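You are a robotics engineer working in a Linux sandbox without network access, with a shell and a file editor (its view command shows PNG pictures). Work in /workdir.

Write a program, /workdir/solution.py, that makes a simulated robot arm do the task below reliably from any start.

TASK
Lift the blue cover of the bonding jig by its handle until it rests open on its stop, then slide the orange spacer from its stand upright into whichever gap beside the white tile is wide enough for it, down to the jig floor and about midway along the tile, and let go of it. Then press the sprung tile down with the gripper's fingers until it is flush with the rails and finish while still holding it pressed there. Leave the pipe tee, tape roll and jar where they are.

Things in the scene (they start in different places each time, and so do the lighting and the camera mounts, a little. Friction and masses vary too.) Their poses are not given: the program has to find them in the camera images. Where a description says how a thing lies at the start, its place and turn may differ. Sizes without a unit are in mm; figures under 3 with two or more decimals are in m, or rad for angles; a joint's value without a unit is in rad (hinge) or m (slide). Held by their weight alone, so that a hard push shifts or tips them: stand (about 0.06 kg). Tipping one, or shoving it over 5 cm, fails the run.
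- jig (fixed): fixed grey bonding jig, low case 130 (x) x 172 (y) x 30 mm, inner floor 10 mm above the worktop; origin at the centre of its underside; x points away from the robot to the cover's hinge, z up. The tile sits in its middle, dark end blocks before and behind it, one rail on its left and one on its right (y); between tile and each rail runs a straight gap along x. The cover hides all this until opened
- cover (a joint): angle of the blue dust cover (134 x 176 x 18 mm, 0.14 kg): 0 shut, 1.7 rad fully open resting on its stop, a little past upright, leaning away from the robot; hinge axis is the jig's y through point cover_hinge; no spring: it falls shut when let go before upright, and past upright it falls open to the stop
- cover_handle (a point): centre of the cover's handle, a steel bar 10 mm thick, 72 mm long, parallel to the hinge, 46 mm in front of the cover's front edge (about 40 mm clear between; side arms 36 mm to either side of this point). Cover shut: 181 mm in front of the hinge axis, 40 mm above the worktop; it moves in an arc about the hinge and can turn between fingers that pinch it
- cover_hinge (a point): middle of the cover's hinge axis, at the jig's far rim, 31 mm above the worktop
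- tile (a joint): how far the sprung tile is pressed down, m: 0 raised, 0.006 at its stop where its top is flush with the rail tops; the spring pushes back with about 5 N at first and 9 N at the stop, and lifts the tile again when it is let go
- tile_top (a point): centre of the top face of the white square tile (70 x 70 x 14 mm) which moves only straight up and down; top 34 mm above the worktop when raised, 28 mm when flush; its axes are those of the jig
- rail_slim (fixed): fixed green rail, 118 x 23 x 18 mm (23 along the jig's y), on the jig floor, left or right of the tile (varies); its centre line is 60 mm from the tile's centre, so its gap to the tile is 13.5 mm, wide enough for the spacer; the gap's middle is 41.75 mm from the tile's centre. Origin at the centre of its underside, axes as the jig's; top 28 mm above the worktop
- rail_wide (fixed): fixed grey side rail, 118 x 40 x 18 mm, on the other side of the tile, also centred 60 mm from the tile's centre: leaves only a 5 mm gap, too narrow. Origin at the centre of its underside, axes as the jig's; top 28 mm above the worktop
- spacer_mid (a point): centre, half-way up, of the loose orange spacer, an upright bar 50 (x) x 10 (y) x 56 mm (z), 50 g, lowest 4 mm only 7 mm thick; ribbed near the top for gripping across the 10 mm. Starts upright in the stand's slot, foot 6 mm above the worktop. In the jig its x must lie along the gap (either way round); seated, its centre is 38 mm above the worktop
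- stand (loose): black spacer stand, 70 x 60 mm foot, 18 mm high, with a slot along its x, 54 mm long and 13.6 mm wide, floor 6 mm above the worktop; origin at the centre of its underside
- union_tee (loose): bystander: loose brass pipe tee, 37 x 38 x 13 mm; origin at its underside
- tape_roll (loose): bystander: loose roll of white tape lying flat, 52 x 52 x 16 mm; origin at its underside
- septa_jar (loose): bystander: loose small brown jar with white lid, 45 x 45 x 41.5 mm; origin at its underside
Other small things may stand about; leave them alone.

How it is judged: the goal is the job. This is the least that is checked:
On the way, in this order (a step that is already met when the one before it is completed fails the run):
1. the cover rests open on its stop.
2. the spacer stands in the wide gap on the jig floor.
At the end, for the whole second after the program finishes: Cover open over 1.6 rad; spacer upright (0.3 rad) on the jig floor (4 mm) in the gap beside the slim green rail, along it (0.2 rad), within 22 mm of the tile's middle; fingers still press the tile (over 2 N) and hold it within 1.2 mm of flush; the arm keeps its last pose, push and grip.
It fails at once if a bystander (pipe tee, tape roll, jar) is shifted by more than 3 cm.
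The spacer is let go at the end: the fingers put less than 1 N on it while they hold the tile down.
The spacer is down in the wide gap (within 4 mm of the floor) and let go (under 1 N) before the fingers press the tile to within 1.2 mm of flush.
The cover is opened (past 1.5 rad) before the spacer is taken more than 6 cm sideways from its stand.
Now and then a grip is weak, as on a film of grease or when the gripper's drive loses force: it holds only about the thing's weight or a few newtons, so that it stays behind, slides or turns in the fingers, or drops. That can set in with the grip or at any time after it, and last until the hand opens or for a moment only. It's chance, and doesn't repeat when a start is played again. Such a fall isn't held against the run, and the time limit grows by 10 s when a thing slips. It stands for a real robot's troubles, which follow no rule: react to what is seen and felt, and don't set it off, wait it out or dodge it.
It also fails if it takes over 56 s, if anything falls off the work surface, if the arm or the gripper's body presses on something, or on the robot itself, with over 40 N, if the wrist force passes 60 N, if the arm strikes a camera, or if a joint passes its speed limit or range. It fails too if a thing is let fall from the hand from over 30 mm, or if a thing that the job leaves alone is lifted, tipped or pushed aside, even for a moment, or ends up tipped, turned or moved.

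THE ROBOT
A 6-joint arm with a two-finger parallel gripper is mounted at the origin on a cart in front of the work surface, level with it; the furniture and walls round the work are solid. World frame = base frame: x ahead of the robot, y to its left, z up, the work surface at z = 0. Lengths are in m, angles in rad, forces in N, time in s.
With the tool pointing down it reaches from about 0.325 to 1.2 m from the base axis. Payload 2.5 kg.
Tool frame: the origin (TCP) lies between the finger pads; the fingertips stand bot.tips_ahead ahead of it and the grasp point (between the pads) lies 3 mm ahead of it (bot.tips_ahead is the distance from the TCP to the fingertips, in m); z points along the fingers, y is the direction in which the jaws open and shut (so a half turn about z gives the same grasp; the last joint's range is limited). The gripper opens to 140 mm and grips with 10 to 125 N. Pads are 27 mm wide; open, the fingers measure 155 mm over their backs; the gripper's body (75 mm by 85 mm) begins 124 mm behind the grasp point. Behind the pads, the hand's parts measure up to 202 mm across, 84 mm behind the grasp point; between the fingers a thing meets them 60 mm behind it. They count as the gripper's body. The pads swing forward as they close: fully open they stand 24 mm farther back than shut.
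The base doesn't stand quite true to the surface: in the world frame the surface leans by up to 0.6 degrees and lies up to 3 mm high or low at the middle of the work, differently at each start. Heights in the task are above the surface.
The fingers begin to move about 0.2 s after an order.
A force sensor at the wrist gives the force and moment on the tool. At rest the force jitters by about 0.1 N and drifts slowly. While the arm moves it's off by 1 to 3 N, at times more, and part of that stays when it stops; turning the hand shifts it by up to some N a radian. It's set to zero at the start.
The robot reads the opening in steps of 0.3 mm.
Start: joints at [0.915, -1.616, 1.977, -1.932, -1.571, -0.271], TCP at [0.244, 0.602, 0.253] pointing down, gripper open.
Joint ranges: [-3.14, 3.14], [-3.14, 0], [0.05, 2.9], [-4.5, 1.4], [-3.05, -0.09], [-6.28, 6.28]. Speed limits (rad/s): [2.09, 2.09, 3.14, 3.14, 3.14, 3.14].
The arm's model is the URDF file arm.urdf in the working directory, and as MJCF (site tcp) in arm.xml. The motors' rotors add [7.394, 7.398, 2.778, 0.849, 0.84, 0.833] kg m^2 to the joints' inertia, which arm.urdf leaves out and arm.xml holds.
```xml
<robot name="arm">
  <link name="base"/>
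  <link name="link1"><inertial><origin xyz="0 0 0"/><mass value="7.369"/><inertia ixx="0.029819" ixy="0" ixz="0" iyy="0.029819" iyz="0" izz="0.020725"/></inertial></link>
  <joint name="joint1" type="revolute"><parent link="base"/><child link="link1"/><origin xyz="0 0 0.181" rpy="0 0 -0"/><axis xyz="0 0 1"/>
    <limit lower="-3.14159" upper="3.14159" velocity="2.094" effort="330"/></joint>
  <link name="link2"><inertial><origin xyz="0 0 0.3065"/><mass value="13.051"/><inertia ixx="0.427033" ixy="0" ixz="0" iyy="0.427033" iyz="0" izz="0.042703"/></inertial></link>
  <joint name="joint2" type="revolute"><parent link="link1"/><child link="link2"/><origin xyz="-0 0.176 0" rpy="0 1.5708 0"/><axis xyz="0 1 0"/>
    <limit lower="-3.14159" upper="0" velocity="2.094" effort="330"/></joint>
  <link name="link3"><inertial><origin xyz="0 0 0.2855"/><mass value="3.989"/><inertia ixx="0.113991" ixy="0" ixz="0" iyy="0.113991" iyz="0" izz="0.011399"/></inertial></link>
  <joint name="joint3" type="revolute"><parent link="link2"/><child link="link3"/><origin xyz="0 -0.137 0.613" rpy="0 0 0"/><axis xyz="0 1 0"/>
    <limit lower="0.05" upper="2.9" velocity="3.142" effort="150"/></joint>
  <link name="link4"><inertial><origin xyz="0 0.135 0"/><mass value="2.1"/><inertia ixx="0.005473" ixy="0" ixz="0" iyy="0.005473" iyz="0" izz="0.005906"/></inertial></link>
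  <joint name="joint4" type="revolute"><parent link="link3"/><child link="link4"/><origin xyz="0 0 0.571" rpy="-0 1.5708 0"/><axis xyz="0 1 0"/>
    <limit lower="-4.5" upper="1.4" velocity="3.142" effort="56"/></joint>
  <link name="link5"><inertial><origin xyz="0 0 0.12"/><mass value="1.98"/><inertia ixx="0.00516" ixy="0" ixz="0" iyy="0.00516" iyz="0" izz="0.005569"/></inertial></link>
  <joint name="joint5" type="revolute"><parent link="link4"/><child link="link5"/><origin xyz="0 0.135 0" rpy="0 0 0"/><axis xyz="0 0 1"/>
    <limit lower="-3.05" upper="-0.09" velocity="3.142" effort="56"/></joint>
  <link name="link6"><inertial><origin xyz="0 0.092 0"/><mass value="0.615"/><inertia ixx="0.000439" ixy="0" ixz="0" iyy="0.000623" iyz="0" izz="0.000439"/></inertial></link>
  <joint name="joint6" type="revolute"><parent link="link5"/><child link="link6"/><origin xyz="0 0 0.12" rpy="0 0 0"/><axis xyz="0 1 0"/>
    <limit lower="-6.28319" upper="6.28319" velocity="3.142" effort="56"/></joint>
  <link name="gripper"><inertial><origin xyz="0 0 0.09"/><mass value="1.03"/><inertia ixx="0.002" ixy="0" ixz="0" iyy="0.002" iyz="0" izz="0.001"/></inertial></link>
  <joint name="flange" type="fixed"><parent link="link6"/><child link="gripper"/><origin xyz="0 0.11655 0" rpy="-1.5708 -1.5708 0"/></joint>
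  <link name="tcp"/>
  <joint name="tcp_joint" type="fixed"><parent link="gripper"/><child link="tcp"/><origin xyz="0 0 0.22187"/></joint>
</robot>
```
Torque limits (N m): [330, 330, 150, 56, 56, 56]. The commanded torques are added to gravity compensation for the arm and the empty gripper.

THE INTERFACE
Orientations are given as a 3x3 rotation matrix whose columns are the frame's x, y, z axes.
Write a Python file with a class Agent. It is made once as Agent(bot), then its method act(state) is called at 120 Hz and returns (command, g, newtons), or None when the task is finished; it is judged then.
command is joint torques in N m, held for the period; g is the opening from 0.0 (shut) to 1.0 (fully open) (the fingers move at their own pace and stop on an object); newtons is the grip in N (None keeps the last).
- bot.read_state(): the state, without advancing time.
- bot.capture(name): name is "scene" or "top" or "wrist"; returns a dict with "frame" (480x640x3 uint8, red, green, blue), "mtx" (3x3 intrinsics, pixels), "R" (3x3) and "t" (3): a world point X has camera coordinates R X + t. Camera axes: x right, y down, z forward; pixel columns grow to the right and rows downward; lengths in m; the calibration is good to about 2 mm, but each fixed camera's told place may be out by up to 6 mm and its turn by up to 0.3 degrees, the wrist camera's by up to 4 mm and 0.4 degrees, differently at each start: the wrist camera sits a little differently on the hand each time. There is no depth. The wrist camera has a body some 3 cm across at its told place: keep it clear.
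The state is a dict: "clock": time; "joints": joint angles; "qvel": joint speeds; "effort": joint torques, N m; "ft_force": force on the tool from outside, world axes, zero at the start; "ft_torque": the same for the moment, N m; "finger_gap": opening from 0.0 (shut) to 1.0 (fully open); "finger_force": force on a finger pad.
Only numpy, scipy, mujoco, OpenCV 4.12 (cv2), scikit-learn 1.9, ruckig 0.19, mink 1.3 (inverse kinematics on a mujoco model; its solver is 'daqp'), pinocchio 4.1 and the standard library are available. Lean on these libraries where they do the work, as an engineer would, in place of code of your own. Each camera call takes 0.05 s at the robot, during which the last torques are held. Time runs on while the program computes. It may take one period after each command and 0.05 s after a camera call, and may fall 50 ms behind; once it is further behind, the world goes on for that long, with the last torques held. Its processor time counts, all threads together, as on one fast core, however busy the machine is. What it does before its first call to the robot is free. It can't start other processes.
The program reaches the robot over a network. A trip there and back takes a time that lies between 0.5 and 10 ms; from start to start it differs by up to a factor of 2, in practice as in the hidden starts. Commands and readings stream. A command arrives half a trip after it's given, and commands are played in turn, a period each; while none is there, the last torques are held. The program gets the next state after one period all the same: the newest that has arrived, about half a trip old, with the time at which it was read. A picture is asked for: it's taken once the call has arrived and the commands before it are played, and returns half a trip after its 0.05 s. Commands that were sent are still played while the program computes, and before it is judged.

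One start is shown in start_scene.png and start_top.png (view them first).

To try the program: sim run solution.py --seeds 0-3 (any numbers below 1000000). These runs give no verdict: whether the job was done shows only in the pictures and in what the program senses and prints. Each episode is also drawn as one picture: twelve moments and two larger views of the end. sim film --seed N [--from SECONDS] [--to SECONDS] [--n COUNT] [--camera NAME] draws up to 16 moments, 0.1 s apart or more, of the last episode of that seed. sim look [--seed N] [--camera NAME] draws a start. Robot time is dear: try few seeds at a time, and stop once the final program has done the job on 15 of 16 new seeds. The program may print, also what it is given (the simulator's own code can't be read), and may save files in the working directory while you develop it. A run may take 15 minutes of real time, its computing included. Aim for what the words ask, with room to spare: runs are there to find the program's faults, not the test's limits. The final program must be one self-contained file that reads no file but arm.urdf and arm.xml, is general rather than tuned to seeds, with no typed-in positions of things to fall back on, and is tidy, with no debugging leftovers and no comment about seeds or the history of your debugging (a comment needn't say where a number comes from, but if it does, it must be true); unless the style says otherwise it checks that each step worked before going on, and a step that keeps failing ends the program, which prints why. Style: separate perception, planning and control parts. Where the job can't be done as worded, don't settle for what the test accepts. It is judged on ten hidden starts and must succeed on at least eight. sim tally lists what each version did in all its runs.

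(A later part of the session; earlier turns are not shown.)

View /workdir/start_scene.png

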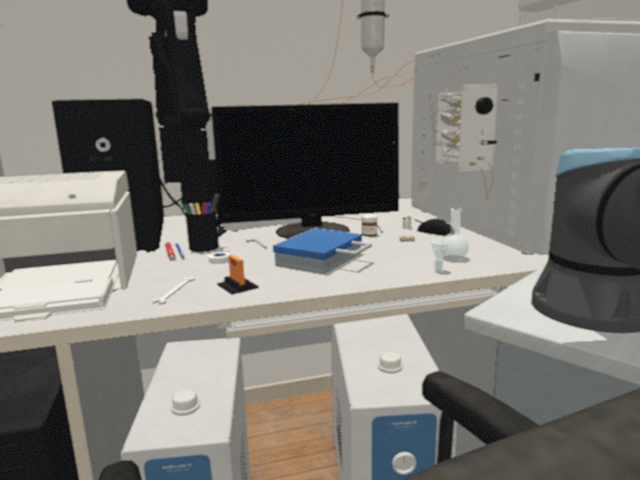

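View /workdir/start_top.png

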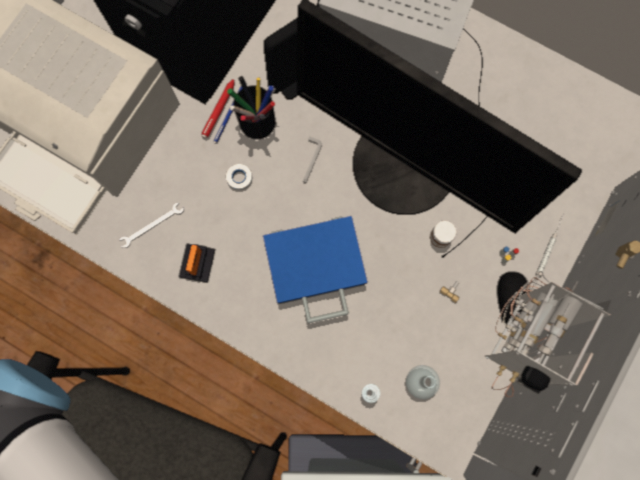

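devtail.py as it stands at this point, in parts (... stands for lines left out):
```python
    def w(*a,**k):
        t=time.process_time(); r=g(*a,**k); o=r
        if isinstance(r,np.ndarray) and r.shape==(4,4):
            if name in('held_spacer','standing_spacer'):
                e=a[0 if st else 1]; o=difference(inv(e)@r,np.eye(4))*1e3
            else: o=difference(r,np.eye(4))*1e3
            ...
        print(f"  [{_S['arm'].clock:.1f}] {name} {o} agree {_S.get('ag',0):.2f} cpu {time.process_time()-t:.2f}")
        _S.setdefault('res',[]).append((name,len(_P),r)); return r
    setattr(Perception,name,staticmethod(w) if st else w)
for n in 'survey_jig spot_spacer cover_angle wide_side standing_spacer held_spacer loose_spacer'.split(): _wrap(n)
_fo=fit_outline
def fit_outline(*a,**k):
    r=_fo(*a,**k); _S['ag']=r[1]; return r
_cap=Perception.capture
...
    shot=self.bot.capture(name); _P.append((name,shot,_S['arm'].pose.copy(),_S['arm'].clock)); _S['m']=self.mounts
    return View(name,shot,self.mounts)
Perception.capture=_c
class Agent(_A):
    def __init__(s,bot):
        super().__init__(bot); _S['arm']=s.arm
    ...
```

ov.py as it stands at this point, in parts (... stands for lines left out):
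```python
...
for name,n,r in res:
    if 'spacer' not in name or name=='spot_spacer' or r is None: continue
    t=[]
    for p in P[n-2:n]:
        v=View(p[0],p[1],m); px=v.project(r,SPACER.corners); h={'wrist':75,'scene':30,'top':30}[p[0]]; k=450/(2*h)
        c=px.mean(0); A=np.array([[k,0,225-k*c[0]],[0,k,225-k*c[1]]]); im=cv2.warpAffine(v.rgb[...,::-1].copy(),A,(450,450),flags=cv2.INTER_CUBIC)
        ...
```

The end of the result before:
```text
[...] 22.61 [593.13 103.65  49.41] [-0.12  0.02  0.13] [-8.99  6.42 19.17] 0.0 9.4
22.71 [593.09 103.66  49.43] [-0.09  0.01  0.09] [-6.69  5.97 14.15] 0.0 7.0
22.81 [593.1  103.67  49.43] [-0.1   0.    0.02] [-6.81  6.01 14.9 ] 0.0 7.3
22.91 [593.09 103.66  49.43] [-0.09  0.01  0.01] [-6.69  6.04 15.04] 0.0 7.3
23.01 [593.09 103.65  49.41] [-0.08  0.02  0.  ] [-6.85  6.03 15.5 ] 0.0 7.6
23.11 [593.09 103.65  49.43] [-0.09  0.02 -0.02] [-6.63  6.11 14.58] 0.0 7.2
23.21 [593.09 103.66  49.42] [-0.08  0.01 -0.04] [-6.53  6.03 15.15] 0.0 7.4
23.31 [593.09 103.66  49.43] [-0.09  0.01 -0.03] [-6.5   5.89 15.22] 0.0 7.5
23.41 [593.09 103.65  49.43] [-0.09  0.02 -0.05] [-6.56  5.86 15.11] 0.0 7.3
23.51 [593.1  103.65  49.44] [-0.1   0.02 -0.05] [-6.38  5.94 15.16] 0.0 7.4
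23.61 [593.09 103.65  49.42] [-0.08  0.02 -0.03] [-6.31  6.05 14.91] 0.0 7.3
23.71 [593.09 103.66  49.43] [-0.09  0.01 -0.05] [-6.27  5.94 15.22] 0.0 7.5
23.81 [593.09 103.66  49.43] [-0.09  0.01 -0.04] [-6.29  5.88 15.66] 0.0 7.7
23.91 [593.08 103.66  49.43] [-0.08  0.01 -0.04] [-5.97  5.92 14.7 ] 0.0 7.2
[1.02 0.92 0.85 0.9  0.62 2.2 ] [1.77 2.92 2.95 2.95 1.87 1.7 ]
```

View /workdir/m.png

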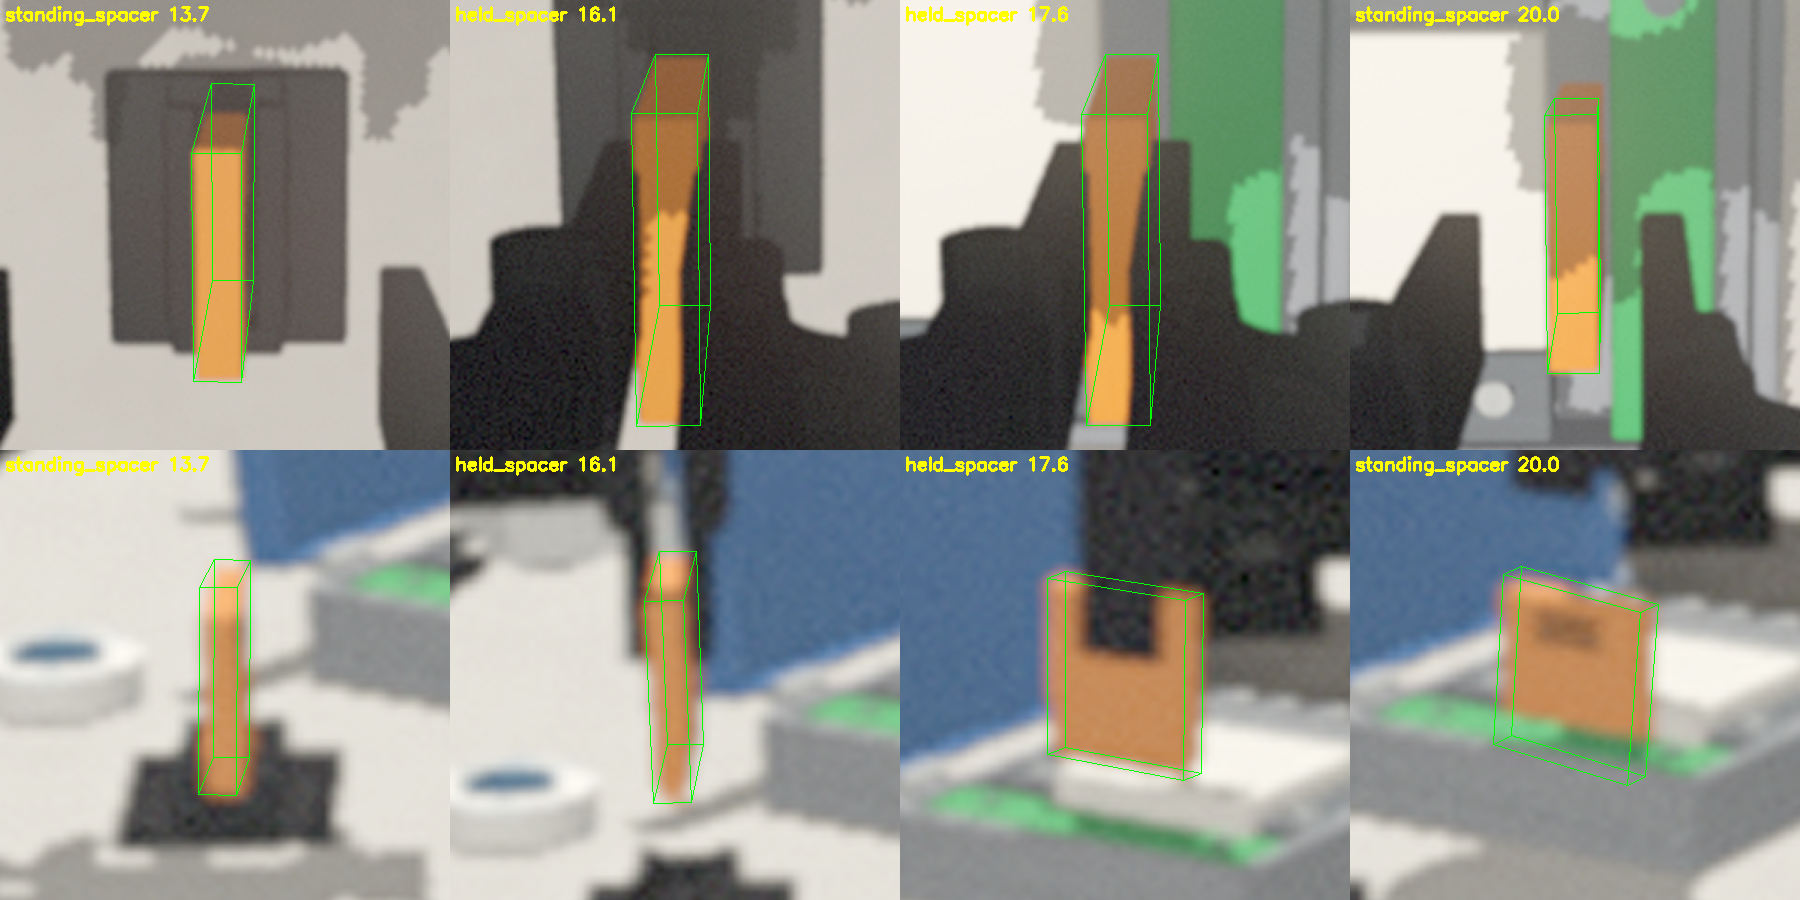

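```bash
cd /workdir; cat > e2.py <<'E'
from ed import *
rep('''STAND_FLOOR = 0.006
STAND_TOP = 0.018
''','''STAND_SIZE = np.array([0.070, 0.060, 0.018])
STAND_FLOOR = 0.006
''')
rep("JIG_FLOOR = 0.010\n","JIG_SIZE = np.array([0.130, 0.172, 0.030])\nJIG_FLOOR = 0.010\n")
rep("PAD_WIDTH = 0.027\n","PAD_WIDTH = 0.027\nPAD_THICKNESS = 0.0075\nPAD_SETBACK = 0.024         # when fully open\n")
rep('''        showing = Box(SPACER_SIZE - [0, 0, STAND_TOP - STAND_FLOOR], ORANGE)
        height = (STAND_TOP + STAND_FLOOR''','''        showing = Box(SPACER_SIZE - [0, 0, STAND_SIZE[2] - STAND_FLOOR], ORANGE)
        height = (STAND_SIZE[2] + STAND_FLOOR''')
between("        def misfit(trial):","def match_blob",'''        def across(trial):
            pose = place(trial * spread)
            return np.concatenate([((view.project(pose, points) - pixels) * normals).sum(axis=1)
                                   for view, (points, pixels, normals) in zip(views, edges)]) - trial[-1] * spread[-1]

        scaled = least_squares(lambda trial: np.r_[softened(across(trial) / edge_noise), trial],
                               scaled, ftol=1e-4, max_nfev=15).x
    return (scaled * spread)[:-1], float(np.mean(abs(across(scaled)) < 1.2))


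''')
rep('''def fit_outline(''','''def softened(residuals):
    """Residuals whose squares grow only linearly, so that outliers count for little."""
    return residuals / (1 + residuals**2) ** 0.25


def fit_outline(''')
between("    @staticmethod\n    def standing_spacer","# ------------------------------------------------------------------ planning",'''    @staticmethod
    def standing_spacer(expected, wrist):
        """Exact pose of a spacer standing on the same floor as expected, or None if it is not there."""
        def place(x):
            foot = expected @ shift(x[0], x[1], -SPACER_HALF)
            return foot @ turn(z=x[2]) @ turn(x=x[3]) @ shift(z=SPACER_HALF)

        x, agreement = fit_outline([wrist], SPACER, place, [0.01, 0.01, 0.15, 0.01], (14, 6, 3, 2),
                                   hidden=lambda points: points[:, 2] < 0)
        found = place(x)
        top_face = Box(SPACER_SIZE * [1, 1, 0], ORANGE)
        roof = Box(SPACER_SIZE * [1, 3, 0], ORANGE)
        shares = [wrist.share(face, found @ shift(z=SPACER_HALF)) for face in (top_face, roof)]
        return found if agreement > 0.7 and shares[0] > 0.75 and shares[1] < 0.8 else None

    @staticmethod
    def lying_spacer(expected, wrist):
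        """Exact pose of a spacer lying flat on the same floor as expected, or None if it is not there."""
        def place(x):
            return expected @ shift(x[0], 0, x[1]) @ turn(y=x[2])

        x, agreement = fit_outline([wrist], SPACER, place, [0.01, 0.01, 0.15], (14, 6, 2))
        return place(x) if agreement > 0.7 and wrist.share(SPACER, place(x)) > 0.8 else None

    @staticmethod
    def held_spacer(expected, hand, views):
        """Pose of the spacer between the pads, where it can only slide along them and turn."""
        def behind_pads(points):
            local = apply(inv(hand) @ start, points)
            return (abs(local[:, 0]) < PAD_WIDTH / 2 + 0.004) & (local[:, 2] < 0.03)

        def place(x):
            return start @ shift(x[0], 0, x[1]) @ turn(y=x[2])

        def showing(pose):
            return sum(view.share(SPACER, pose) for view in views)

        pivot = expected @ shift(z=SPACER_HALF / 2)
        starts = [pivot @ shift(z=-slide) @ turn(y=angle) @ shift(z=-SPACER_HALF / 2)
                  for slide in (0, 0.008, 0.016) for angle in (0, -0.25, 0.25, -0.5, 0.5)]
        start = max(starts, key=showing)
        x, agreement = fit_outline(views, SPACER, place, [0.004, 0.01, 0.2], (10, 5, 3, 2), behind_pads)
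        return place(x) if agreement > 0.6 else None

    @staticmethod
    def spacer_blob(wrist, near):
        """The orange patch of the spacer's size that is closest to a point."""
        target = wrist.project(np.eye(4), near[None])[0]
        blobs = [blob for blob in wrist.blobs(ORANGE, 400) if len(blob) < 12000]
        if not blobs:
            raise StepFailed("the spacer is nowhere to be seen")
        return min(blobs, key=lambda blob: np.linalg.norm(blob.mean(axis=0) - target))

    def loose_spacer(self, views, near):
        """Pose of the spacer, however it lies, from wrist pictures taken from different sides."""
        angles = np.linspace(0, 2 * np.pi, 24, endpoint=False)
        directions = np.array([np.cos(angles), np.sin(angles)])
        extents = np.array([(self.spacer_blob(view, near) @ directions).max(axis=0) + 0.5 for view in views])

        def overshoot(pose):
            return (np.array([(view.project(pose, SPACER.corners) @ directions).max(axis=0)
                              for view in views]) - extents).ravel()

        def fitted(start):
            result = least_squares(lambda x: softened(overshoot(displaced(start, x))), np.zeros(6),
                                   x_scale=[0.01] * 3 + [0.3] * 3, ftol=1e-2, max_nfev=15)
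            return result.cost, displaced(start, result.x)

        flat = [shift(*near) @ turn(z=angle) @ turn(x=np.pi / 2) for angle in np.radians(np.arange(0, 180, 30))]
        upright = [shift(*near) @ turn(z=angle) for angle in np.radians(np.arange(0, 180, 45))]
        _, rough = min(map(fitted, flat + upright), key=lambda fit: fit[0])
        x, agreement = fit_outline(views, SPACER, lambda x: rough @ nudge(x[:6]), [0.005] * 3 + [0.1] * 3, (4, 2))
        if agreement < 0.6:
            raise StepFailed("the spacer's outline does not fit the wrist pictures")
        return self._ribs_at_top(rough @ nudge(x), views)

    @staticmethod
    def _ribs_at_top(pose, views):
        """The outline does not tell top from foot, but the dark ribs do."""
        def brightness(pose):
            up = np.sign(pose[2, 1]) * SPACER_SIZE[1] / 2
            ribs = np.array([[x, up, z] for x in np.linspace(-0.008, 0.008, 5) for z in np.linspace(0.010, 0.022, 25)])
            samples = [cv2.remap(view.hsv[..., 2], view.project(pose, ribs)[None].astype(np.float32), None,
                                 cv2.INTER_LINEAR) for view in views]
            return sum(np.percentile(sample, 20) / max(np.percentile(sample, 90), 1) for sample in samples)

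        both = [pose, pose @ turn(y=np.pi)]
        if abs(pose[2, 2]) > 0.9:
            return max(both, key=lambda pose: pose[2, 2])
        return min(both, key=brightness)


''')
between("class Planner:","def backed_off",'''class Planner:
    """Poses for the hand, from the poses of the jig and the spacer."""

    DOWN = turn(y=np.pi)        # fingers down, camera on the -x side, jaws along y
    HANDLE_LEAN = 0.45          # the hand leans this far away from the open cover
    RELEASE_ANGLE = COVER_STOP - 0.02
    GRIP_DEPTH = 0.025          # fingertips below the spacer's top
    CARRY_HEIGHT = TILE_TOP + 0.018

    def __init__(self, tips_ahead):
        self.tips_ahead = tips_ahead
        self.jig = None
        self.stand = None
        self.side = None

    def tips_at(self, pose, opening=0.0):
        """The hand pointing down the pose's z with its fingertips at the origin."""
        setback = PAD_SETBACK * (opening / FULL_OPENING) ** 2.5
        return pose @ self.DOWN @ shift(z=setback - self.tips_ahead)

    def in_jig(self, pose):
        return inv(self.jig) @ pose

    def lowest(self, spacer):
        """Height of the spacer's lowest corner above the worktop."""
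        return apply(self.in_jig(spacer), SPACER.corners)[:, 2].min()

    def raised(self, pose, height):
        return shift(*self.jig[:3, 2] * height) @ pose

    def survey_poses(self):
        """Views of the cover from hand poses different enough to show the camera's mount."""
        cover = self.jig @ shift(*COVER_CENTRE)
        return [cover @ turn(y=-0.40) @ self.DOWN @ shift(z=-0.15),
                cover @ self.DOWN @ shift(z=-0.10),
                cover @ turn(z=-np.pi / 2) @ self.DOWN @ shift(z=-0.10)]

    def on_handle(self, angle):
        """The hand pinching the handle with the cover at this angle."""
        centre = apply(cover_swing(angle), HANDLE)
        lean = turn(y=-self.HANDLE_LEAN * angle / COVER_STOP)
        return self.jig @ shift(*centre) @ lean @ turn(z=-np.pi / 2) @ self.DOWN @ shift(z=-GRASP_AHEAD)

    def overlook(self, point, lean=0.0):
        """A view of a point from above or from the robot's side, clear of the open cover."""
        x, y, _ = apply(inv(self.jig), point)
        return self.tips_at(self.jig @ shift(min(x, -0.01), y, 0.02) @ turn(y=-lean) @ shift(z=0.11))

    def is_upright(self, spacer):
        return self.in_jig(spacer)[2, 2] > np.cos(0.3)

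    def squared_up(self, spacer):
        """An upright spacer's pose without its lean, its x pointing away from the robot."""
        local = self.in_jig(spacer)
        angle = (heading(local) + np.pi / 2) % np.pi - np.pi / 2
        top = apply(local, np.array([0, 0, SPACER_HALF]))
        return self.jig @ shift(*top) @ turn(z=angle) @ shift(z=-SPACER_HALF)

    def on_spacer(self, spacer):
        """The hand pinching an upright spacer by its ribs."""
        return self.tips_at(self.squared_up(spacer) @ shift(z=SPACER_HALF - self.GRIP_DEPTH))

    def seat(self):
        """The spacer's pose on the floor of the wide gap."""
        return self.jig @ shift(0, self.side * GAP_OFFSET, JIG_FLOOR + SPACER_HALF)

    def is_seated(self, spacer):
        local = inv(self.seat()) @ self.squared_up(spacer)
        return (self.is_upright(spacer) and abs(heading(local)) < 0.1
                and (abs(local[:3, 3]) < [0.010, 0.008, 0.004]).all())

    def setting_down(self, place, in_hand):
        """The upright hand when the spacer, held as it is, meets the floor of an upright place."""
        hand = self.on_spacer(place)
        held = hand @ in_hand
        aside = (inv(place) @ held)[0, 3]
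        return self.raised(place @ shift(-aside) @ inv(place) @ hand, self.lowest(place) - self.lowest(held))

    def on_tile(self):
        return self.tips_at(self.jig @ shift(z=TILE_TOP))

    # A fallen spacer is laid out where the handle was, its top toward the stand's side. Gripped
    # there by a hand leaning 45 degrees to that side, it stands up in a half turn of the hand.

    def lay_out_place(self):
        toward_stand = np.sign(self.in_jig(self.stand)[1, 3])
        return (self.jig @ shift(HANDLE[0] - 0.01, 0, SPACER_SIZE[1] / 2)
                @ turn(z=(1 + toward_stand) * np.pi / 2) @ turn(x=np.pi / 2))

    def is_laid_out(self, spacer):
        local = inv(self.lay_out_place()) @ spacer
        return np.linalg.norm(local[:3, 3]) < 0.012 and local[2, 2] > 0.97

    @staticmethod
    def face_up(spacer):
        """The same lying spacer with its y pointing up."""
        return spacer if spacer[2, 1] > 0 else spacer @ turn(z=np.pi)

    def on_lying_spacer(self, spacer):
        """The roomiest grip on a lying spacer, square to its face, and the width gripped."""
        if spacer[2, 1] < 0.5:
            raise StepFailed("the spacer stands on its edge, where it cannot be picked up")
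        face = spacer @ turn(x=-np.pi / 2) @ shift(z=0.002 - SPACER_SIZE[1] / 2)
        grips = []
        for quarter in range(4):
            width = SPACER_SIZE[0 if quarter % 2 else 2]
            for aside in (0.0, -0.008, 0.008):
                hand = self.tips_at(face @ turn(z=quarter * np.pi / 2) @ shift(aside), width)
                camera_near_robot = -self.in_jig(hand)[0, 0]
                merit = min(self._room(hand, width + 0.014), 0.008) + 0.0005 * camera_near_robot - 0.2 * abs(aside)
                grips.append((merit, hand, width))
        return max(grips, key=lambda grip: grip[0])[1:]

    def _room(self, hand, opening):
        """Least distance from the fingers and knuckles to the jig, the open cover and the stand."""
        back = opening / 2 + PAD_THICKNESS
        points = np.array([[x * PAD_WIDTH / 2, y * reach, z] for x in (-1, 0, 1) for y in (-1, 1)
                           for reach, z in ((back, self.tips_ahead - 0.003), (back + 0.045, -0.08))])
        boxes = [(self.jig @ shift(z=JIG_SIZE[2] / 2), JIG_SIZE),
                 (self.jig @ cover_swing(COVER_STOP) @ shift(*COVER_CENTRE), COVER_SIZE),
                 (self.stand @ shift(z=STAND_SIZE[2] / 2), STAND_SIZE)]
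        return min((abs(apply(inv(pose) @ hand, points)) - size / 2).max(axis=1).min() for pose, size in boxes)

    def standing_up(self, spacer):
        """The leaning grip on a laid-out spacer, the hand's pose once it stands, and the spacer's."""
        lean = np.pi / 4
        corner = spacer @ turn(x=-np.pi / 2) @ shift(0, -0.006, 0.0015 - SPACER_SIZE[1] / 2)
        tips = corner @ turn(x=lean) @ shift(y=PAD_WIDTH / 2) @ turn(z=-np.pi / 2)
        grasp = self.tips_at(tips, SPACER_SIZE[0])
        standing = grasp @ turn(z=np.pi) @ inv(grasp) @ spacer
        standing = self.raised(standing, -self.lowest(standing))
        return grasp, standing @ inv(spacer) @ grasp, standing


''')
between("    def move(self, goal","    def touch",'''    def move(self, goal, speed=0.45, acceleration=1.5, stop=None, force_limit=20.0):
        """Move in a straight line, twisting the way round that keeps the last joint in its range."""
        start = self.reference
        swing = Rotation.align_vectors(goal[:3, 2], start[:3, 2])[0].as_rotvec()
        span = np.r_[goal[:3, 3] - start[:3, 3], swing]
        twist = heading(inv(displaced(start, span)) @ goal)
        if abs(self.data.qpos[5] + twist) > 5.3 and abs(twist) > 0.5:
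            twist -= 2 * np.pi * np.sign(self.data.qpos[5])
        return (yield from self.follow(lambda s: displaced(start, s * span) @ turn(z=s * twist),
                                       speed, acceleration, stop, force_limit))

''')
between("    def touch(self","    def press",'''    def touch(self, goal, speed, force):
        """Move toward the goal until this force opposes the hand. Returns whether it did."""
        direction = goal[:3, 3] - self.reference[:3, 3]
        direction /= np.linalg.norm(direction)
        touched = yield from self.move(goal, speed, 0.4, lambda: -self.force @ direction > force)
        if touched:
            self.reference = self.pose.copy()
        return touched

''')
rep('''    def tare(self):
        self.force_zero = self.smooth_force.copy()
''','''    def tare(self):
        """Zero the force, once the hand is still."""
        yield from self.wait(0.12)
        self.force_zero = self.smooth_force.copy()
''')
rep("        return abs(self.gap - width) < 0.004","        return abs(self.gap - width) < 0.005")
between("class Job:","class Agent:",'''class Job:
    """The steps of the task, each checked and repeated if it failed."""

    TRIES = 4
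    NARROW = 0.034
    HANDLE_GRIP, SPACER_GRIP, TILE_PUSH = 20.0, 40.0, 15.0

    def __init__(self, bot, arm):
        self.arm = arm
        self.eyes = Perception(bot)
        self.plan = Planner(bot.tips_ahead)
        self.spacer = None      # where the spacer should be; None once it is lost
        self.last_seen = None

    def run(self):
        yield from self.survey()
        yield from self.repeat(self.open_cover)
        yield from self.repeat(self.seat_spacer)
        yield from self.repeat(self.press_tile)

    def repeat(self, step):
        for _ in range(self.TRIES):
            try:
                return (yield from step())
            except StepFailed as failure:
                reason = f"{step.__name__}: {failure}"
            print(f"{self.arm.clock:.1f} s, {reason}")
            yield from self.withdraw()
        raise StepFailed(reason)

    def withdraw(self):
        """Let go and back out along the fingers."""
        arm = self.arm
        yield from arm.release(max(arm.opening, arm.gap + 0.016 if arm.opening == 0 else 0))
        yield from arm.move(backed_off(arm.reference, 0.06), 0.25, 1.2)

    def look(self, *cameras):
        yield from self.arm.settle()
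        return [self.eyes.capture(camera) for camera in cameras]

    def reach(self, grasp, opening):
        """Come down on a grasp from above with the fingers open."""
        self.arm.set_fingers(opening)
        yield from self.arm.move(backed_off(grasp, 0.06))
        yield from self.arm.fingers_done()
        yield from self.arm.move(grasp, 0.15, 0.8, force_limit=10.0)

    def grip(self, width, force, name):
        if not (yield from self.arm.grip(width, force)):
            raise StepFailed(f"the fingers missed the {name}")

    def survey(self):
        eyes, plan = self.eyes, self.plan
        top, scene = eyes.capture("top"), eyes.capture("scene")
        plan.jig = eyes.spot_jig(top)
        wrist_views = []
        for pose in plan.survey_poses():
            yield from self.arm.move(pose)
            wrist_views += yield from self.look("wrist")
        plan.jig = eyes.survey_jig(plan.jig, wrist_views, [top, scene])
        self.spacer = plan.squared_up(eyes.spot_spacer(top))
        self.spacer = plan.raised(self.spacer, STAND_FLOOR - plan.lowest(self.spacer))
        plan.stand = self.spacer @ shift(z=-STAND_FLOOR - SPACER_HALF)

    def open_cover(self):
        arm, plan = self.arm, self.plan
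        yield from self.reach(plan.on_handle(0.0), self.NARROW)
        yield from arm.tare()
        yield from self.grip(HANDLE_THICKNESS, self.HANDLE_GRIP, "handle")
        if (yield from arm.follow(lambda s: plan.on_handle(s * plan.RELEASE_ANGLE), 0.16, 0.4,
                                  stop=lambda: not arm.holds(HANDLE_THICKNESS), give=0.003)):
            print(f"{arm.clock:.1f} s, the handle slipped out of the fingers")
        yield from self.withdraw()
        yield from arm.move(plan.overlook(plan.jig[:3, 3]))
        yield from arm.release(FULL_OPENING)
        wrist, scene = yield from self.look("wrist", "scene")
        angle = self.eyes.cover_angle(plan.jig, scene)
        if angle < COVER_STOP - 0.1:
            raise StepFailed(f"the cover is at {angle:.2f} rad, not on its stop")
        plan.side = self.eyes.wide_side(plan.jig, wrist)

    def seat_spacer(self):
        """Find the spacer and do whatever brings it nearer its seat, until it is seen there."""
        plan = self.plan
        for _ in range(5):
            yield from self.find_spacer()
            if plan.is_seated(self.spacer):
                return
            if plan.is_upright(self.spacer):
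                yield from self.transfer()
            elif plan.is_laid_out(self.spacer):
                yield from self.stand_up()
            else:
                yield from self.lay_out()
        raise StepFailed("the spacer does not stay where it is put")

    def find_spacer(self):
        arm, plan, eyes = self.arm, self.plan, self.eyes
        if self.spacer is not None:
            self.last_seen = self.spacer[:3, 3]
            if plan.is_upright(self.spacer):
                arm.set_fingers(max(arm.opening, 0.026))
                yield from arm.move(backed_off(plan.on_spacer(self.spacer), 0.06))
                self.spacer = eyes.standing_spacer(self.spacer, *(yield from self.look("wrist")))
            else:
                self.spacer = eyes.lying_spacer(self.spacer, *(yield from self.look("wrist")))
        if self.spacer is None:
            yield from arm.move(plan.overlook(self.last_seen))
            yield from arm.release(FULL_OPENING)
            above, = yield from self.look("wrist")
            self.last_seen = above.on_level(eyes.spacer_blob(above, self.last_seen).mean(axis=0), 0.02)
            views = []
            for lean in (0.5, 0.0):
                yield from arm.move(plan.overlook(self.last_seen, lean))
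                views += yield from self.look("wrist")
            spacer = eyes.loose_spacer(views, self.last_seen)
            self.spacer = plan.squared_up(spacer) if plan.is_upright(spacer) else plan.face_up(spacer)

    def carry(self, goal, width, speed=0.25, acceleration=0.7):
        """Move with the spacer in the fingers, and stop if it leaves them."""
        arm = self.arm
        yield from arm.move(goal, speed, acceleration, stop=lambda: not arm.holds(width))
        self.check_hold(width)

    def check_hold(self, width):
        self.last_seen = self.plan.raised(self.arm.pose, -0.05)[:3, 3]
        if not self.arm.holds(width):
            raise StepFailed("the spacer slipped out of the fingers")

    def look_in_hand(self, in_hand):
        """The spacer's pose in the hand, given how it was last held."""
        views = yield from self.look("wrist", "scene")
        hand = self.arm.pose
        held = self.eyes.held_spacer(hand @ in_hand, hand, views)
        yield from self.arm.resume()
        self.check_hold(SPACER_SIZE[1])
        return in_hand if held is None else inv(hand) @ held

    def set_down(self, hand, width):
        """Lower the spacer until it meets the floor, which it should with the hand at this pose."""
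        arm, plan = self.arm, self.plan
        yield from arm.tare()
        if not (yield from arm.touch(plan.raised(hand, 0.003), 0.035, 3.5)):
            yield from arm.touch(plan.raised(hand, -0.003), 0.01, 2.5)
        self.check_hold(width)
        return plan.in_jig(arm.pose)[2, 3] - plan.in_jig(hand)[2, 3]

    def transfer(self):
        """Take the upright spacer to the wide gap."""
        arm, plan, thickness = self.arm, self.plan, SPACER_SIZE[1]
        source, seat = plan.squared_up(self.spacer), plan.seat()
        grasp = plan.on_spacer(source)
        yield from self.reach(grasp, 0.026)
        yield from self.grip(thickness, self.SPACER_GRIP, "spacer")
        gripped = inv(grasp) @ source
        yield from self.carry(plan.raised(grasp, plan.CARRY_HEIGHT - plan.lowest(source)), thickness, 0.12, 0.6)
        in_hand = yield from self.look_in_hand(gripped)
        slip = difference(in_hand, gripped)
        if np.linalg.norm(slip[:3]) > 0.006 or np.linalg.norm(slip[3:]) > 0.15:
            yield from self.set_down(plan.setting_down(source, in_hand), thickness)
            raise StepFailed("the spacer slid in the fingers, so it was put back")

        self.spacer = None
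        for aside in (0.0, 0.002, -0.002):
            place = seat @ shift(y=aside)
            above = plan.raised(plan.setting_down(place, in_hand), plan.CARRY_HEIGHT - JIG_FLOOR)
            yield from self.carry(above, thickness)
            in_hand = yield from self.look_in_hand(in_hand)
            short = yield from self.set_down(plan.setting_down(place, in_hand), thickness)
            if short < 0.010:
                break
            print(f"{arm.clock:.1f} s, the spacer caught {short * 1000:.0f} mm above the jig floor")
            yield from self.carry(above, thickness)
        else:
            yield from self.carry(plan.raised(grasp, plan.CARRY_HEIGHT - plan.lowest(source)), thickness)
            yield from self.set_down(plan.setting_down(source, in_hand), thickness)
            self.spacer = source
            raise StepFailed("the spacer does not go into the gap")
        self.spacer = seat
        yield from self.withdraw()

    def lay_out(self):
        """Move a fallen spacer to where there is room to stand it up."""
        arm, plan = self.arm, self.plan
        lying, place = self.spacer, plan.lay_out_place()
        grasp, width = plan.on_lying_spacer(lying)
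        self.spacer = None
        yield from self.take_lying(grasp, width)
        hand = place @ inv(lying) @ arm.reference
        height = plan.CARRY_HEIGHT + 0.005
        yield from self.carry(plan.raised(arm.reference, max(0.02, height - plan.lowest(lying))), width)
        yield from self.carry(plan.raised(hand, height), width)
        yield from self.carry(plan.raised(hand, 0.012), width)
        yield from self.set_down(hand, width)
        self.spacer = place
        yield from self.withdraw()

    def stand_up(self):
        """Stand the laid-out spacer on its foot."""
        plan, width = self.plan, SPACER_SIZE[0]
        grasp, hand, standing = plan.standing_up(self.spacer)
        self.spacer = None
        yield from self.take_lying(grasp, width)
        yield from self.carry(plan.raised(grasp, 0.05), width)
        yield from self.carry(plan.raised(hand, 0.015), width)
        yield from self.set_down(hand, width)
        self.spacer = plan.squared_up(standing)
        yield from self.withdraw()
        yield from self.arm.move(plan.raised(self.arm.reference, 0.03))

    def take_lying(self, grasp, width):
        """Grip a lying spacer with the fingertips just clear of what it lies on."""
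        arm = self.arm
        yield from self.reach(backed_off(grasp, 0.014), width + 0.014)
        yield from arm.tare()
        if (yield from arm.touch(grasp, 0.025, 3.0)):
            yield from arm.move(backed_off(arm.reference, 0.002))
        yield from self.grip(width, self.SPACER_GRIP, "spacer")

    def press_tile(self):
        arm = self.arm
        contact = self.plan.on_tile()
        arm.set_fingers(0.0, self.SPACER_GRIP)
        yield from arm.move(backed_off(contact, 0.06))
        yield from arm.fingers_done()
        yield from arm.move(backed_off(contact, 0.005), 0.15, 0.8, force_limit=8.0)
        yield from arm.tare()
        if not (yield from arm.touch(backed_off(contact, -0.005), 0.01, 2.5)):
            raise StepFailed("the fingers did not meet the tile")
        touched = arm.pose
        yield from arm.press(self.TILE_PUSH, 2.0, TILE_TRAVEL + 0.004)
        travel, push = (inv(touched) @ arm.pose)[2, 3], -arm.force @ contact[:3, 2]
        if travel < TILE_TRAVEL - 0.001 or push < 0.8 * self.TILE_PUSH:
            raise StepFailed(f"the tile went down {travel * 1000:.1f} mm under {push:.0f} N")
        print(f"The tile is held down {travel * 1000:.1f} mm with {push:.0f} N.")


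''')
rep("rate = np.clip(0.0012 * (force + self.force @ start[:3, 2]), -0.012, 0.012)","rate = np.clip(0.001 * (force + self.force @ start[:3, 2]), -0.008, 0.008)")
rep("'survey_jig spot_spacer","'survey_jig lying_spacer spot_spacer",'devtail.py')
rep("('held_spacer','standing_spacer')","('held_spacer','standing_spacer','lying_spacer')",'devtail.py')
rep("class Agent(_A):",'''_sd=Job.set_down
def _sd2(s,*a):
    r=yield from _sd(s,*a); print(f"  [{s.arm.clock:.1f}] set_down short {r*1e3:.1f} F {s.arm.force.round(1)}"); return r
Job.set_down=_sd2
class Agent(_A):''','devtail.py')
rep("    for p in P[n-2:n]:","    for p in (P[n-2:n] if name in('held_spacer','loose_spacer') else [P[n-1]]*2):",'ov.py')
E
python e2.py; sh dev.sh 2-5
```

```text
seed 2: ran (27.87 s)
  peaks (forces smoothed over 0.04 s; joint_speed as a share of its limit): {'wrist_N': 21.43, 'joint_speed': 0.7}
  printed:
      [4.9] survey_jig [ 549.6  -32.3   -1.3    4.4    0.3 -161.8] agree 1.00 cpu 0.16
      [4.9] spot_spacer [542.7 354.6  34.    0.    0.  384. ] agree 1.00 cpu 0.02
      [12.4] cover_angle 1.7183875184992152 agree 0.96 cpu 0.02
      [12.4] wide_side 1 agree 0.96 cpu 0.00
      [14.1] standing_spacer [ 1.   0.6 -0.   3.4  0.  14.6] agree 1.00 cpu 0.03
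      [16.9] held_spacer [ 0.5 -0.  -0.4  0.  -7.1 -0. ] agree 0.86 cpu 0.06
      [19.2] held_spacer [-0.1  0.   0.5  0.  -6.1 -0. ] agree 0.82 cpu 0.06
      [21.3] set_down short -1.0 F [-0.9  0.3  4. ]
      [22.6] standing_spacer [-0.4 -0.  -0.   2.9 -0.  -2.6] agree 1.00 cpu 0.03
    The tile is held down 5.9 mm with 15 N.
    Done after 26.6 s.
    log 5
seed 3: ran (41.09 s)
  peaks (forces smoothed over 0.04 s; joint_speed as a share of its limit): {'wrist_N': 20.15, 'joint_speed': 0.7}
  printed:
      [4.9] survey_jig [536.7  96.5  -2.2   2.1  -7.   61.8] agree 0.92 cpu 0.16
      [4.9] spot_spacer [ 617.9  267.7   34.     0.     0.  -244.3] agree 0.92 cpu 0.02
      [12.3] cover_angle 1.6626096564109039 agree 0.87 cpu 0.03
      [12.3] wide_side 1 agree 0.87 cpu 0.00
      [13.6] standing_spacer [ 2.   1.  -0.   4.1  0.  18.6] agree 1.00 cpu 0.04
      [16.4] held_spacer [  -7.7   -0.    13.7    0.  -923.9    0. ] agree 0.75 cpu 0.05
      [17.9] set_down short 12.5 F [-3.2  0.4  9. ]
    17.9 s, seat_spacer: the spacer slid in the fingers, so it was put back
      [19.4] standing_spacer [-0.7 -0.  -0.   3.8 -0.  -4.3] agree 1.00 cpu 0.04
    21.2 s, seat_spacer: the spacer slipped out of the fingers
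      [22.8] standing_spacer [-1.4 -0.2 -0.   2.9 -0.  -9. ] agree 1.00 cpu 0.05
      [25.2] held_spacer [   2.6    0.     5.2    0.  -197.4   -0. ] agree 0.92 cpu 0.06
      [27.2] set_down short 0.7 F [-0.5 -0.5  3.3]
    27.2 s, seat_spacer: the spacer slid in the fingers, so it was put back
      [28.6] standing_spacer [  3.7  -0.6  -0.   -3.6   0.  -17.1] agree 1.00 cpu 0.04
      [31.0] held_spacer [ -0.1   0.    0.7  -0.  -18.5  -0. ] agree 0.96 cpu 0.07
      [32.5] held_spacer [ 0.3  0.  -0.4  0.   0.9  0. ] agree 0.88 cpu 0.04
      [34.5] set_down short -0.3 F [-1.   0.1  4.6]
      [35.8] standing_spacer [-0.3 -0.  -0.   4.3 -0.  -1.4] agree 1.00 cpu 0.04
    The tile is held down 5.9 mm with 15 N.
    Done after 39.8 s.
    log 7
seed 4: ran (37.38 s)
  peaks (forces smoothed over 0.04 s; joint_speed as a share of its limit): {'wrist_N': 7.0, 'joint_speed': 0.7}
  printed:
      [4.6] survey_jig [ 539.8  118.8    2.9   -3.9    5.7 -161.1] agree 0.97 cpu 0.17
      [4.6] spot_spacer [542.7 314.9  34.    0.    0.  174.5] agree 0.97 cpu 0.01
      [12.0] cover_angle 1.7049255874212914 agree 1.00 cpu 0.03
      [12.0] wide_side 1 agree 1.00 cpu 0.00
      [13.3] standing_spacer [ 1.9  0.6 -0.  -0.7 -0.   0.6] agree 0.97 cpu 0.05
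      [16.1] held_spacer [  -0.7    0.   -16.9   -0.  -195.8   -0. ] agree 0.78 cpu 0.06
      [18.0] set_down short -3.0 F [0.3 0.2 0.1]
    18.0 s, seat_spacer: the spacer slid in the fingers, so it was put back
      [19.5] standing_spacer [-2.7 -0.7 -0.   5.4 -0.  -7.4] agree 1.00 cpu 0.03
      [21.9] held_spacer [  -0.3    0.   -18.7    0.  -184.    -0. ] agree 0.83 cpu 0.07
      [23.7] set_down short -3.0 F [-0.1 -0.3 -0.3]
    23.7 s, seat_spacer: the spacer slid in the fingers, so it was put back
      [25.2] standing_spacer [ 3.9 -0.4 -0.  -0.9 -0.   7.4] agree 1.00 cpu 0.05
      [27.6] held_spacer [   0.2    0.   -16.6   -0.  -212.1   -0. ] agree 0.81 cpu 0.07
      [29.5] set_down short -3.0 F [-0.1  0.1 -0.3]
    29.5 s, seat_spacer: the spacer slid in the fingers, so it was put back
      [31.0] standing_spacer [-2.8  1.3 -0.  -4.6 -0.   6.8] agree 1.00 cpu 0.04
      [33.4] held_spacer [  -0.6   -0.   -20.3    0.  -179.6    0. ] agree 0.87 cpu 0.06
      [35.2] set_down short -3.0 F [-0.1  0.   0.2]
    35.2 s, seat_spacer: the spacer slid in the fingers, so it was put back
    Giving up: seat_spacer: the spacer slid in the fingers, so it was put back
    log 6
seed 5: ran (21.77 s)
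  peaks (forces smoothed over 0.04 s; joint_speed as a share of its limit): {'wrist_N': 9.13, 'joint_speed': 0.7}
  printed:
      [4.9] survey_jig [554.5  30.2  -0.9   7.   -1.4 -75.6] agree 0.96 cpu 0.16
      [4.9] spot_spacer [524.3 257.3  34.    0.    0.  -34.9] agree 0.96 cpu 0.02
      [12.3] cover_angle 1.504136648527246 agree 0.88 cpu 0.02
    12.3 s, open_cover: the cover is at 1.50 rad, not on its stop
    15.3 s, open_cover: the fingers missed the handle
    17.5 s, open_cover: the fingers missed the handle
    19.7 s, open_cover: the fingers missed the handle
    Giving up: open_cover: the fingers missed the handle
    log 4
seed 2 drawn, picture: /workdir/pics/film_8_2.png
seed 3 drawn, picture: /workdir/pics/film_8_3.png
seed 4 drawn, picture: /workdir/pics/film_8_4.png
seed 5 drawn, picture: /workdir/pics/film_8_5.png
4 run
```

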